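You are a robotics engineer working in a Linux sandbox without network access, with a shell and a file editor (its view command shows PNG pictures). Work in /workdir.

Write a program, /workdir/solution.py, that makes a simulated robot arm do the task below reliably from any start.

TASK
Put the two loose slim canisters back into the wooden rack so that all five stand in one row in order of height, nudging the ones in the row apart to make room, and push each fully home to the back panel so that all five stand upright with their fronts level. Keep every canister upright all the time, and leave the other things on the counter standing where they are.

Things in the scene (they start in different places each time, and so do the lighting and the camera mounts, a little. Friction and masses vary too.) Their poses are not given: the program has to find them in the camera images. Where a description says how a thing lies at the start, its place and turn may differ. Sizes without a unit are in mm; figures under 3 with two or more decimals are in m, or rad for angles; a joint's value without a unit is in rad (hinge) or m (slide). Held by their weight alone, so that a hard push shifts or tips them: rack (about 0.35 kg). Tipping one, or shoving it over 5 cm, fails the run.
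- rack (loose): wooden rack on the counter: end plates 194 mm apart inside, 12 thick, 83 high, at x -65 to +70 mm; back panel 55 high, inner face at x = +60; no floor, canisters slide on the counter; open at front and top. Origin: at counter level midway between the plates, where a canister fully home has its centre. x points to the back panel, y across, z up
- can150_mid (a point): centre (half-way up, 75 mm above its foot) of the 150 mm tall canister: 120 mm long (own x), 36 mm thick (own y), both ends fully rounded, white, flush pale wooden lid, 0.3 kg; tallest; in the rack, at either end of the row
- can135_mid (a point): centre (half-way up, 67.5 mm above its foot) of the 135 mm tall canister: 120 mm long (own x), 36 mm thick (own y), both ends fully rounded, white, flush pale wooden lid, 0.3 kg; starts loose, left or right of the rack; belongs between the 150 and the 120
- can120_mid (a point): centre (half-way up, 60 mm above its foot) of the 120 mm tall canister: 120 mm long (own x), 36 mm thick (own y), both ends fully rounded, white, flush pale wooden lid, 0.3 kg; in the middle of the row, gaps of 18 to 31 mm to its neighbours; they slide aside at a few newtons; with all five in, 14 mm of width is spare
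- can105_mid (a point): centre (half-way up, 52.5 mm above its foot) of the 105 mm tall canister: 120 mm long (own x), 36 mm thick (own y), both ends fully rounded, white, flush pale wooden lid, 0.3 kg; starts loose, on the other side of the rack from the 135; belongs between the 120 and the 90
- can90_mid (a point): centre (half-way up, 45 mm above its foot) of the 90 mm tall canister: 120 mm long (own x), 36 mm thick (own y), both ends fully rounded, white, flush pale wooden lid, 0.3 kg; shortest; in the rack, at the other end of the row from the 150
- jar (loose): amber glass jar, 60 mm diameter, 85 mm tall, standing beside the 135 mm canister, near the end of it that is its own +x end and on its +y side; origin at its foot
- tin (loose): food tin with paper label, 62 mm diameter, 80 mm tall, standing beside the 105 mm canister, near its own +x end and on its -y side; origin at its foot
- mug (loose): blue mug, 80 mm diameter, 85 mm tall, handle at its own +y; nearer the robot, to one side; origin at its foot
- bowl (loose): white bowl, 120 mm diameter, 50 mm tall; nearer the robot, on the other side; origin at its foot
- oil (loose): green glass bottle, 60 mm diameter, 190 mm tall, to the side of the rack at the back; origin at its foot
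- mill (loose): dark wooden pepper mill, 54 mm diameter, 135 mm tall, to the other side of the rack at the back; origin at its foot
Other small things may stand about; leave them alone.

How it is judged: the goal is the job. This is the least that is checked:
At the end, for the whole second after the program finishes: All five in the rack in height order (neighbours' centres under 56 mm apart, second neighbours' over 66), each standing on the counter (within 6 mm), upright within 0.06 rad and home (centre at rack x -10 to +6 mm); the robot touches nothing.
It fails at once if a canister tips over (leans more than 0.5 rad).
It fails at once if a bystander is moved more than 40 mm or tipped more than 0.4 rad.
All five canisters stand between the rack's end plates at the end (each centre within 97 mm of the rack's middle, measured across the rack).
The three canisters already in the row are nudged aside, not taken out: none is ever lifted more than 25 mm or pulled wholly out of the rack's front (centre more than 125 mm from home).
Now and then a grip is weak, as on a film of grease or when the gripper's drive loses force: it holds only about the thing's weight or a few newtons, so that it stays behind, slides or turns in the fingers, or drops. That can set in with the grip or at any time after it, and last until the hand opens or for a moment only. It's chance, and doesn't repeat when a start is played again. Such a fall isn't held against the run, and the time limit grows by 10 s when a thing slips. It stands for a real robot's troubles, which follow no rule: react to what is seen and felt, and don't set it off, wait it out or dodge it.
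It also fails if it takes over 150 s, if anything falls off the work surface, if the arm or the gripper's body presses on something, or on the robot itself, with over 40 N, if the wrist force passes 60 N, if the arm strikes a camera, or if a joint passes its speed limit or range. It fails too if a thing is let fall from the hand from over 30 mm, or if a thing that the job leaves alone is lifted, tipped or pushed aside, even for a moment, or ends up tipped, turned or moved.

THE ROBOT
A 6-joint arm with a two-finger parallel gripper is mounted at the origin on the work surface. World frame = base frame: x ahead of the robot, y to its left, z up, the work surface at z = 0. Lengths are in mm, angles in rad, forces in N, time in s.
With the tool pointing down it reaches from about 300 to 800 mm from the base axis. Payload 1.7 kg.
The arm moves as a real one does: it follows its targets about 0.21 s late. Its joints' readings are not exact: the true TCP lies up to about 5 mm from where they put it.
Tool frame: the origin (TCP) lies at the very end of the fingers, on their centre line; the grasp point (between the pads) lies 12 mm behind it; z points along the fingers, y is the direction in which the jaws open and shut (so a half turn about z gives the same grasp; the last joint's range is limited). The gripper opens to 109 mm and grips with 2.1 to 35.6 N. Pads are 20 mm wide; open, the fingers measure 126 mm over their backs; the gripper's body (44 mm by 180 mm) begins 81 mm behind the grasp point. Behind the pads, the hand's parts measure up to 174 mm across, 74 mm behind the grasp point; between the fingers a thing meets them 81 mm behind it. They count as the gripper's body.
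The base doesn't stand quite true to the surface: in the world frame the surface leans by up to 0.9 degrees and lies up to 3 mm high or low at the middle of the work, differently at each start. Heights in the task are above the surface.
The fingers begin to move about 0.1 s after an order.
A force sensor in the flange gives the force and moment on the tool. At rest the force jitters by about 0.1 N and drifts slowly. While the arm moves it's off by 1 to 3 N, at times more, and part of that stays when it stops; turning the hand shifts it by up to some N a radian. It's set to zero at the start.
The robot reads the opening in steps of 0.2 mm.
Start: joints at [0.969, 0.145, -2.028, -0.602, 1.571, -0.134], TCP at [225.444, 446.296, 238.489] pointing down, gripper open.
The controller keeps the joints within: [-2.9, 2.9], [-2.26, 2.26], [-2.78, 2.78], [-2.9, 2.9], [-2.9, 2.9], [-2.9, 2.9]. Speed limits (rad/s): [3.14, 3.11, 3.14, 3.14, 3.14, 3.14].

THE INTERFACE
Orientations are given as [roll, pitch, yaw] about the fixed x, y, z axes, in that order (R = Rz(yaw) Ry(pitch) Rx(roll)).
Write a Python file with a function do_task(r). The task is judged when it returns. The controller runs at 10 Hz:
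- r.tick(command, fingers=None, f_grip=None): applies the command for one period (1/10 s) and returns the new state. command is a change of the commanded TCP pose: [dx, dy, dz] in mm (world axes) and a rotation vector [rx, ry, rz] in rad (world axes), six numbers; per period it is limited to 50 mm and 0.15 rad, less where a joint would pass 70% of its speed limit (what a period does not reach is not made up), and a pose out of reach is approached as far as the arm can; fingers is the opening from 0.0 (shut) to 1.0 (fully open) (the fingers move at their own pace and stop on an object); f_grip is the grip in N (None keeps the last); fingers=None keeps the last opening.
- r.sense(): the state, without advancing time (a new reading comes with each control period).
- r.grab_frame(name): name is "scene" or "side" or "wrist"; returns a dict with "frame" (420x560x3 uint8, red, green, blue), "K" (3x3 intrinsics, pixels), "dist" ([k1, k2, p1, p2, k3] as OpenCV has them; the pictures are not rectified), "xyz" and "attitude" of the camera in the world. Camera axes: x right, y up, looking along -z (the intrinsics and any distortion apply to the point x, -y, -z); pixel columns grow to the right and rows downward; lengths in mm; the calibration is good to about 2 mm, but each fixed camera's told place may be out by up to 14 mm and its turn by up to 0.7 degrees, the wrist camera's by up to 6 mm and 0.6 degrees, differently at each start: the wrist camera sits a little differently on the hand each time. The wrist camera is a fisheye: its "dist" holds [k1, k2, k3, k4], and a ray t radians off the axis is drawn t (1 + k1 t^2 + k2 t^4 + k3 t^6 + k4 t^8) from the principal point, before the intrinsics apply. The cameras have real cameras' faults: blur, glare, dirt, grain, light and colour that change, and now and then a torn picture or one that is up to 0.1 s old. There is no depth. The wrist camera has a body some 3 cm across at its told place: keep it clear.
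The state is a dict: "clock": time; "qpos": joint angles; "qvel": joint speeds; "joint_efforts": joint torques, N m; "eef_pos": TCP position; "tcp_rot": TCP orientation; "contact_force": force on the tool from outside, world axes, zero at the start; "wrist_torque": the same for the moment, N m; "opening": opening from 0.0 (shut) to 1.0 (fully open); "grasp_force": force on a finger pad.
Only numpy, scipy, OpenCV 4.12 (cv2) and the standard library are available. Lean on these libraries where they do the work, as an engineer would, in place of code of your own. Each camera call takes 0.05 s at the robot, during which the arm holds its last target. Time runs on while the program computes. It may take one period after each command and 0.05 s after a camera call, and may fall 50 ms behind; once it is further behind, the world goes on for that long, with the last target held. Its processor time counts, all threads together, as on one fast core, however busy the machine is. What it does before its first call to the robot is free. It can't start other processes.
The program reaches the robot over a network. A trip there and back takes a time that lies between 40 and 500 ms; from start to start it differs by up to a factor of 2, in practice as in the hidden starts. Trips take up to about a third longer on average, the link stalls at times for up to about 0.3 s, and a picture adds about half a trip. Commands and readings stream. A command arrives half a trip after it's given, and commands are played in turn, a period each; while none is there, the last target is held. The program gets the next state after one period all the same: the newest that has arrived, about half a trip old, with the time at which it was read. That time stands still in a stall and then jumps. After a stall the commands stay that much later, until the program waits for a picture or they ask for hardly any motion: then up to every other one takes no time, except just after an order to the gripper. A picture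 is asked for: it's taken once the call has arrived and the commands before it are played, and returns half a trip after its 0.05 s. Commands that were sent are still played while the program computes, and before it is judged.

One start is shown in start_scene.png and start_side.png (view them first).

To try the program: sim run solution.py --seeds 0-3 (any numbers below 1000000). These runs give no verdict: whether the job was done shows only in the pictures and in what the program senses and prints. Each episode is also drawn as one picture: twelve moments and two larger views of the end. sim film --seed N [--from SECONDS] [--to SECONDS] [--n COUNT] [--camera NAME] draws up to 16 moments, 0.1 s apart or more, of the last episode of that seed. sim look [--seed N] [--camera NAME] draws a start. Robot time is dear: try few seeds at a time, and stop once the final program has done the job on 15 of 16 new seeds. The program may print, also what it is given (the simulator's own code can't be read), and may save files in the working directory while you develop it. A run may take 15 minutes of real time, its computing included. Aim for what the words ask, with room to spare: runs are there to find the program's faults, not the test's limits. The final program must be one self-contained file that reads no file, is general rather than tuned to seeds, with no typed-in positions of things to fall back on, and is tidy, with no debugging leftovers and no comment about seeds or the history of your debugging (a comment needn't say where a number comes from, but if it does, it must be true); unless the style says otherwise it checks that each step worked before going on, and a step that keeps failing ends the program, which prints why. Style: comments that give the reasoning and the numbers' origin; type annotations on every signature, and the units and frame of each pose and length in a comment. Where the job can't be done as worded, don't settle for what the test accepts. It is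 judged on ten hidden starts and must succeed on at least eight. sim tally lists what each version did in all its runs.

View /workdir/start_scene.png

View /workdir/start_side.png

```bash
cd /workdir; ls -la; sim --help; sim run --help; sim look --help; sim film --help; nproc; python3 -c "import cv2,scipy,numpy,sys;print(cv2.__version__,scipy.__version__,numpy.__version__,sys.version)"
```

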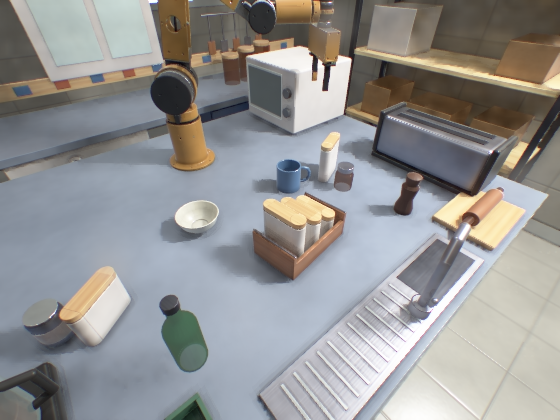

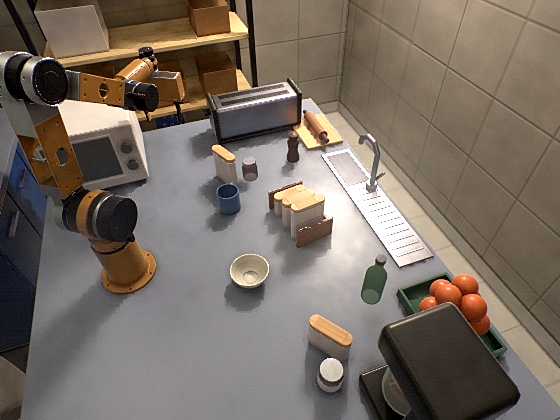

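```text
total 672
drwxr-xr-x  3 agent agent   4096 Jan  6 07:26 .
drwxr-xr-x 23 root  root    4096 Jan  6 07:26 ..
drwxr-xr-x  2 agent agent   4096 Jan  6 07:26 pics
-rw-r--r--  1 agent agent 278327 Jan  1  1970 start_scene.png
-rw-r--r--  1 agent agent 395289 Jan  1  1970 start_side.png
usage: sim [-h] {run,look,film,tally} ...

positional arguments:
  {run,look,film,tally}

options:
  -h, --help            show this help message and exit
usage: sim run [-h] [--seeds SEEDS] [--film] program

positional arguments:
  program

options:
  -h, --help     show this help message and exit
  --seeds SEEDS
  --film
usage: sim look [-h] [--seed SEED] [--camera CAMERA]

options:
  -h, --help       show this help message and exit
  --seed SEED
  --camera CAMERA
usage: sim film [-h] [--seed SEED] [--from START] [--to STOP] [--n N]
                [--camera CAMERA]

options:
  -h, --help       show this help message and exit
  --seed SEED
  --from START
  --to STOP
  --n N
  --camera CAMERA
4
4.12.0 1.16.1 2.3.5 3.13.15 (main, Aug  5 2026, 12:25:43) [GCC 15.3.0]
```

```bash
cd /workdir; ls -la pics; for s in 1 2 3; do sim look --seed $s; done; sim look --seed 1 --camera wrist; sim tally; ls -la pics .
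```

```text
total 8
drwxr-xr-x 2 agent agent 4096 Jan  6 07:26 .
drwxr-xr-x 3 agent agent 4096 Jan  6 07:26 ..
picture: /workdir/pics/look_1.png
picture: /workdir/pics/look_2.png
picture: /workdir/pics/look_3.png
picture: /workdir/pics/look_4.png
no runs yet
.:
total 672
drwxr-xr-x  3 agent agent   4096 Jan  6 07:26 .
drwxr-xr-x 23 root  root    4096 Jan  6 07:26 ..
drwxr-xr-x  2 agent agent   4096 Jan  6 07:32 pics
-rw-r--r--  1 agent agent 278327 Jan  1  1970 start_scene.png
-rw-r--r--  1 agent agent 395289 Jan  1  1970 start_side.png

pics:
total 1068
drwxr-xr-x 2 agent agent   4096 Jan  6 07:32 .
drwxr-xr-x 3 agent agent   4096 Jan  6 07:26 ..
-rw-r--r-- 1 agent agent 283642 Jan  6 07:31 look_1.png
-rw-r--r-- 1 agent agent 261872 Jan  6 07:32 look_2.png
-rw-r--r-- 1 agent agent 283678 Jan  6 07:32 look_3.png
-rw-r--r-- 1 agent agent 247075 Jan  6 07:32 look_4.png
```

View /workdir/pics/look_1.png

View /workdir/pics/look_2.png

View /workdir/pics/look_3.png

View /workdir/pics/look_4.png

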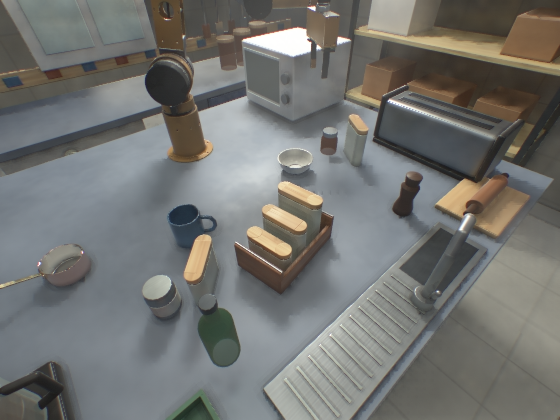

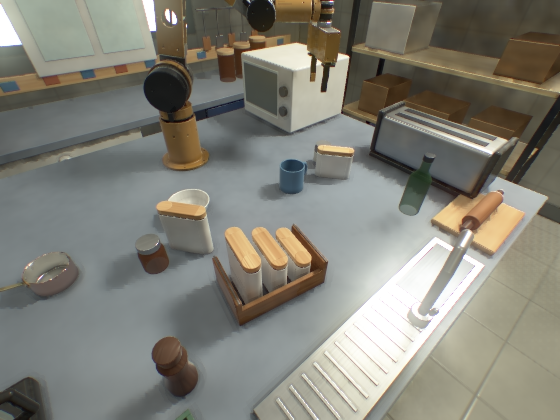

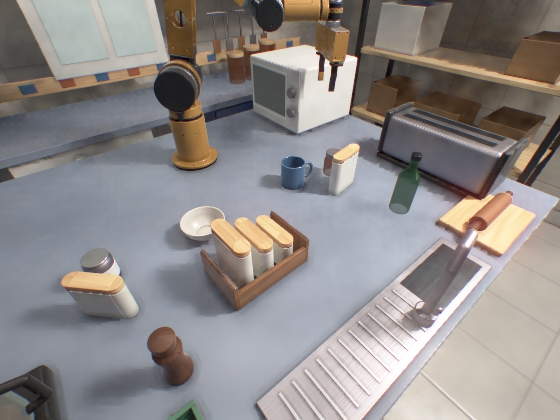

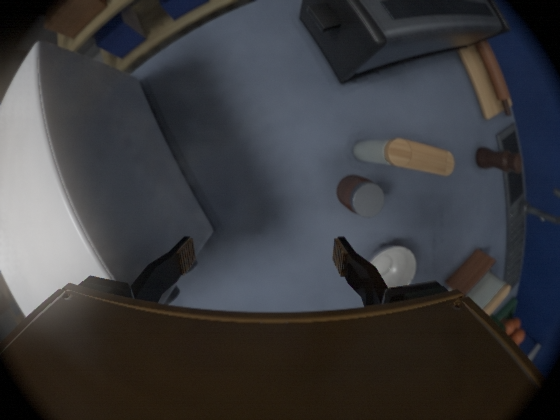

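```bash
mkdir -p /workdir/dev/d0; cd /workdir; cat > dev/probe0.py <<'E'
import pickle, time, numpy as np, os
def do_task(r):
    s=r.sense(); print(s)
    fr={n:r.grab_frame(n) for n in ("scene","side","wrist")}
    for n,f in fr.items(): print(n,{k:np.round(v,4).tolist() for k,v in f.items() if k!="frame"})
    print(r.sense()["clock"], os.getcwd())
    k=len(os.listdir("/workdir/dev/d0"))
    pickle.dump((s,fr),open("/workdir/dev/d0/%d.pkl"%time.time_ns(),"wb"))
E
time sim run dev/probe0.py --seeds 0-3; ls dev/d0 pics
```

```text
seed 0: ran (3.25 s)
  peaks (forces smoothed over 0.04 s; joint_speed as a share of its limit): {'wrist_N': 0.01, 'joint_speed': 0.0}
  printed:
    {'clock': 0.0, 'qpos': array([ 0.96898264,  0.14559795, -2.02907966, -0.60192197,  1.57080218,
           -0.13404967]), 'qvel': array([ 1.90583954e-03, -1.04907530e-03, -4.27179802e-03, -2.31771439e-03,
           -3.19445537e-03, -7.09714094e-05]), 'joint_efforts': array([-3.24526483e-02, -1.74081877e+01,  1.29476784e+01, -3.19206602e+00,
           -8.12404848e-03,  1.06365775e-02]), 'eef_pos': array([225.1968154 , 445.92156474, 237.67667552]), 'tcp_rot': array([-3.14132499e+00,  1.94095520e-03,  1.10303256e+00]), 'contact_force': array([0., 0., 0.]), 'wrist_torque': array([-2.95309417e-05, -4.15509784e-04,  2.51346190e-04]), 'grasp_force': 0.0, 'opening': 1.0001838573267146}
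    scene {'K': [[287.7, 0.0, 279.5], [0.0, 287.7, 209.5], [0.0, 0.0, 1.0]], 'dist': [-0.0076, 0.0103, 0.0, 0.0, 0.0], 'xyz': [975.2614, -390.3824, 580.8642], 'attitude': [0.8773, -0.0128, 0.8881]}
    side {'K': [[378.0992, 0.0, 283.5717], [0.0, 377.6208, 209.7508], [0.0, 0.0, 1.0]], 'dist': [-0.0562, 0.0644, 0.0006, 0.0008, -0.0208], 'xyz': [255.1147, -830.19, 1002.3146], 'attitude': [0.7523, 0.0203, -0.3236]}
    wrist {'K': [[232.0019, 0.0, 276.4025], [0.0, 232.2906, 208.8438], [0.0, 0.0, 1.0]], 'dist': [-0.0184, -0.0012, -0.0013, 0.0], 'xyz': [263.9069, 507.3994, 400.1576], 'attitude': [-0.2592, 0.0004, -0.4685]}
    1.7583 /workdir
seed 1: ran (2.98 s)
  peaks (forces smoothed over 0.04 s; joint_speed as a share of its limit): {'wrist_N': 0.01, 'joint_speed': 0.0}
  printed:
    {'clock': 0.0, 'qpos': array([ 0.96901019,  0.14560644, -2.02912914, -0.60194372,  1.57081218,
           -0.13398831]), 'qvel': array([-0.00070511,  0.00056501, -0.00294047,  0.00022675,  0.00413952,
            0.00288841]), 'joint_efforts': array([ -0.1934961 , -17.1238143 ,  13.07998431,  -3.19914232,
             0.01768891,   0.024608  ]), 'eef_pos': array([225.17436613, 445.91693243, 237.65498813]), 'tcp_rot': array([-3.14131036e+00,  1.97553019e-03,  1.10299876e+00]), 'contact_force': array([0., 0., 0.]), 'wrist_torque': array([0.00481599, 0.00321048, 0.00181472]), 'grasp_force': 0.0, 'opening': 1.0001838573267146}
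    scene {'K': [[287.7, 0.0, 279.5], [0.0, 287.7, 209.5], [0.0, 0.0, 1.0]], 'dist': [-0.0076, 0.0103, 0.0, 0.0, 0.0], 'xyz': [969.8204, -361.9638, 569.0149], 'attitude': [0.8271, 0.0194, 0.8625]}
    side {'K': [[378.0992, 0.0, 283.5717], [0.0, 377.6208, 209.7508], [0.0, 0.0, 1.0]], 'dist': [-0.0562, 0.0644, 0.0006, 0.0008, -0.0208], 'xyz': [284.0388, -824.3643, 1006.8679], 'attitude': [0.7444, 0.0199, -0.2844]}
    wrist {'K': [[232.0019, 0.0, 276.4025], [0.0, 232.2906, 208.8438], [0.0, 0.0, 1.0]], 'dist': [-0.0184, -0.0012, -0.0013, 0.0], 'xyz': [263.9029, 507.3951, 400.1568], 'attitude': [-0.2592, 0.0004, -0.4685]}
    1.5167 /workdir
seed 2: ran (3.69 s)
  peaks (forces smoothed over 0.04 s; joint_speed as a share of its limit): {'wrist_N': 0.01, 'joint_speed': 0.0}
  printed:
    {'clock': 0.0, 'qpos': array([ 0.96903561,  0.14562245, -2.02909498, -0.60192447,  1.57078296,
           -0.13396999]), 'qvel': array([-1.00183653e-03, -1.60964442e-03,  1.53427865e-03,  8.03948222e-05,
            1.70857170e-03, -2.77714950e-03]), 'joint_efforts': array([ 7.49134057e-03, -1.75387535e+01,  1.29212967e+01, -3.18995999e+00,
           -4.43485120e-03, -1.90575179e-02]), 'eef_pos': array([225.17322795, 445.92592285, 237.65827388]), 'tcp_rot': array([-3.14133921e+00,  1.98052439e-03,  1.10300586e+00]), 'contact_force': array([0., 0., 0.]), 'wrist_torque': array([-7.39309822e-05,  6.99658807e-04,  5.27608125e-04]), 'grasp_force': 0.0, 'opening': 1.0001838573267146}
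    scene {'K': [[287.7, 0.0, 279.5], [0.0, 287.7, 209.5], [0.0, 0.0, 1.0]], 'dist': [-0.0076, 0.0103, 0.0, 0.0, 0.0], 'xyz': [943.5649, -358.7307, 564.9538], 'attitude': [0.8704, -0.027, 0.8626]}
    side {'K': [[378.0992, 0.0, 283.5717], [0.0, 377.6208, 209.7508], [0.0, 0.0, 1.0]], 'dist': [-0.0562, 0.0644, 0.0006, 0.0008, -0.0208], 'xyz': [256.1033, -819.8408, 1002.9989], 'attitude': [0.7758, -0.0215, -0.2893]}
    wrist {'K': [[232.0019, 0.0, 276.4025], [0.0, 232.2906, 208.8438], [0.0, 0.0, 1.0]], 'dist': [-0.0184, -0.0012, -0.0013, 0.0], 'xyz': [263.9061, 507.4003, 400.1571], 'attitude': [-0.2592, 0.0004, -0.4685]}
    2.125 /workdir
seed 3: ran (3.15 s)
  peaks (forces smoothed over 0.04 s; joint_speed as a share of its limit): {'wrist_N': 0.08, 'joint_speed': 0.0}
  printed:
    {'clock': 0.0, 'qpos': array([ 0.9690061 ,  0.14562056, -2.02908694, -0.60192681,  1.57083054,
           -0.13400068]), 'qvel': array([-0.00158727,  0.00195763,  0.00057387,  0.00164305, -0.0003176 ,
           -0.00168486]), 'joint_efforts': array([ 2.31843285e-01, -1.76226891e+01,  1.70762102e+01, -3.15870783e+00,
            1.84227242e-02, -3.77139884e-03]), 'eef_pos': array([225.17969529, 445.92839203, 237.66324422]), 'tcp_rot': array([-3.14129364e+00,  1.96200342e-03,  1.10300704e+00]), 'contact_force': array([0., 0., 0.]), 'wrist_torque': array([-0.00379137,  0.00059383,  0.00289025]), 'grasp_force': 0.0, 'opening': 1.0001838573267146}
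    scene {'K': [[287.7, 0.0, 279.5], [0.0, 287.7, 209.5], [0.0, 0.0, 1.0]], 'dist': [-0.0076, 0.0103, 0.0, 0.0, 0.0], 'xyz': [956.1818, -353.7006, 572.1359], 'attitude': [0.851, -0.0088, 0.8964]}
    side {'K': [[378.0992, 0.0, 283.5717], [0.0, 377.6208, 209.7508], [0.0, 0.0, 1.0]], 'dist': [-0.0562, 0.0644, 0.0006, 0.0008, -0.0208], 'xyz': [257.2269, -807.9271, 993.4326], 'attitude': [0.7494, -0.027, -0.2713]}
    wrist {'K': [[232.0019, 0.0, 276.4025], [0.0, 232.2906, 208.8438], [0.0, 0.0, 1.0]], 'dist': [-0.0184, -0.0012, -0.0013, 0.0], 'xyz': [264.0347, 507.5778, 400.6522], 'attitude': [-0.2583, 0.0002, -0.4685]}
    1.6833 /workdir
4 run
dev/d0:
1799220791718397677.pkl
1799220792810467815.pkl
1799220793097133638.pkl
1799220794352189564.pkl

pics:
look_1.png
look_2.png
look_3.png
look_4.png

real	0m10.701s
user	0m0.059s
sys	0m0.001s
```

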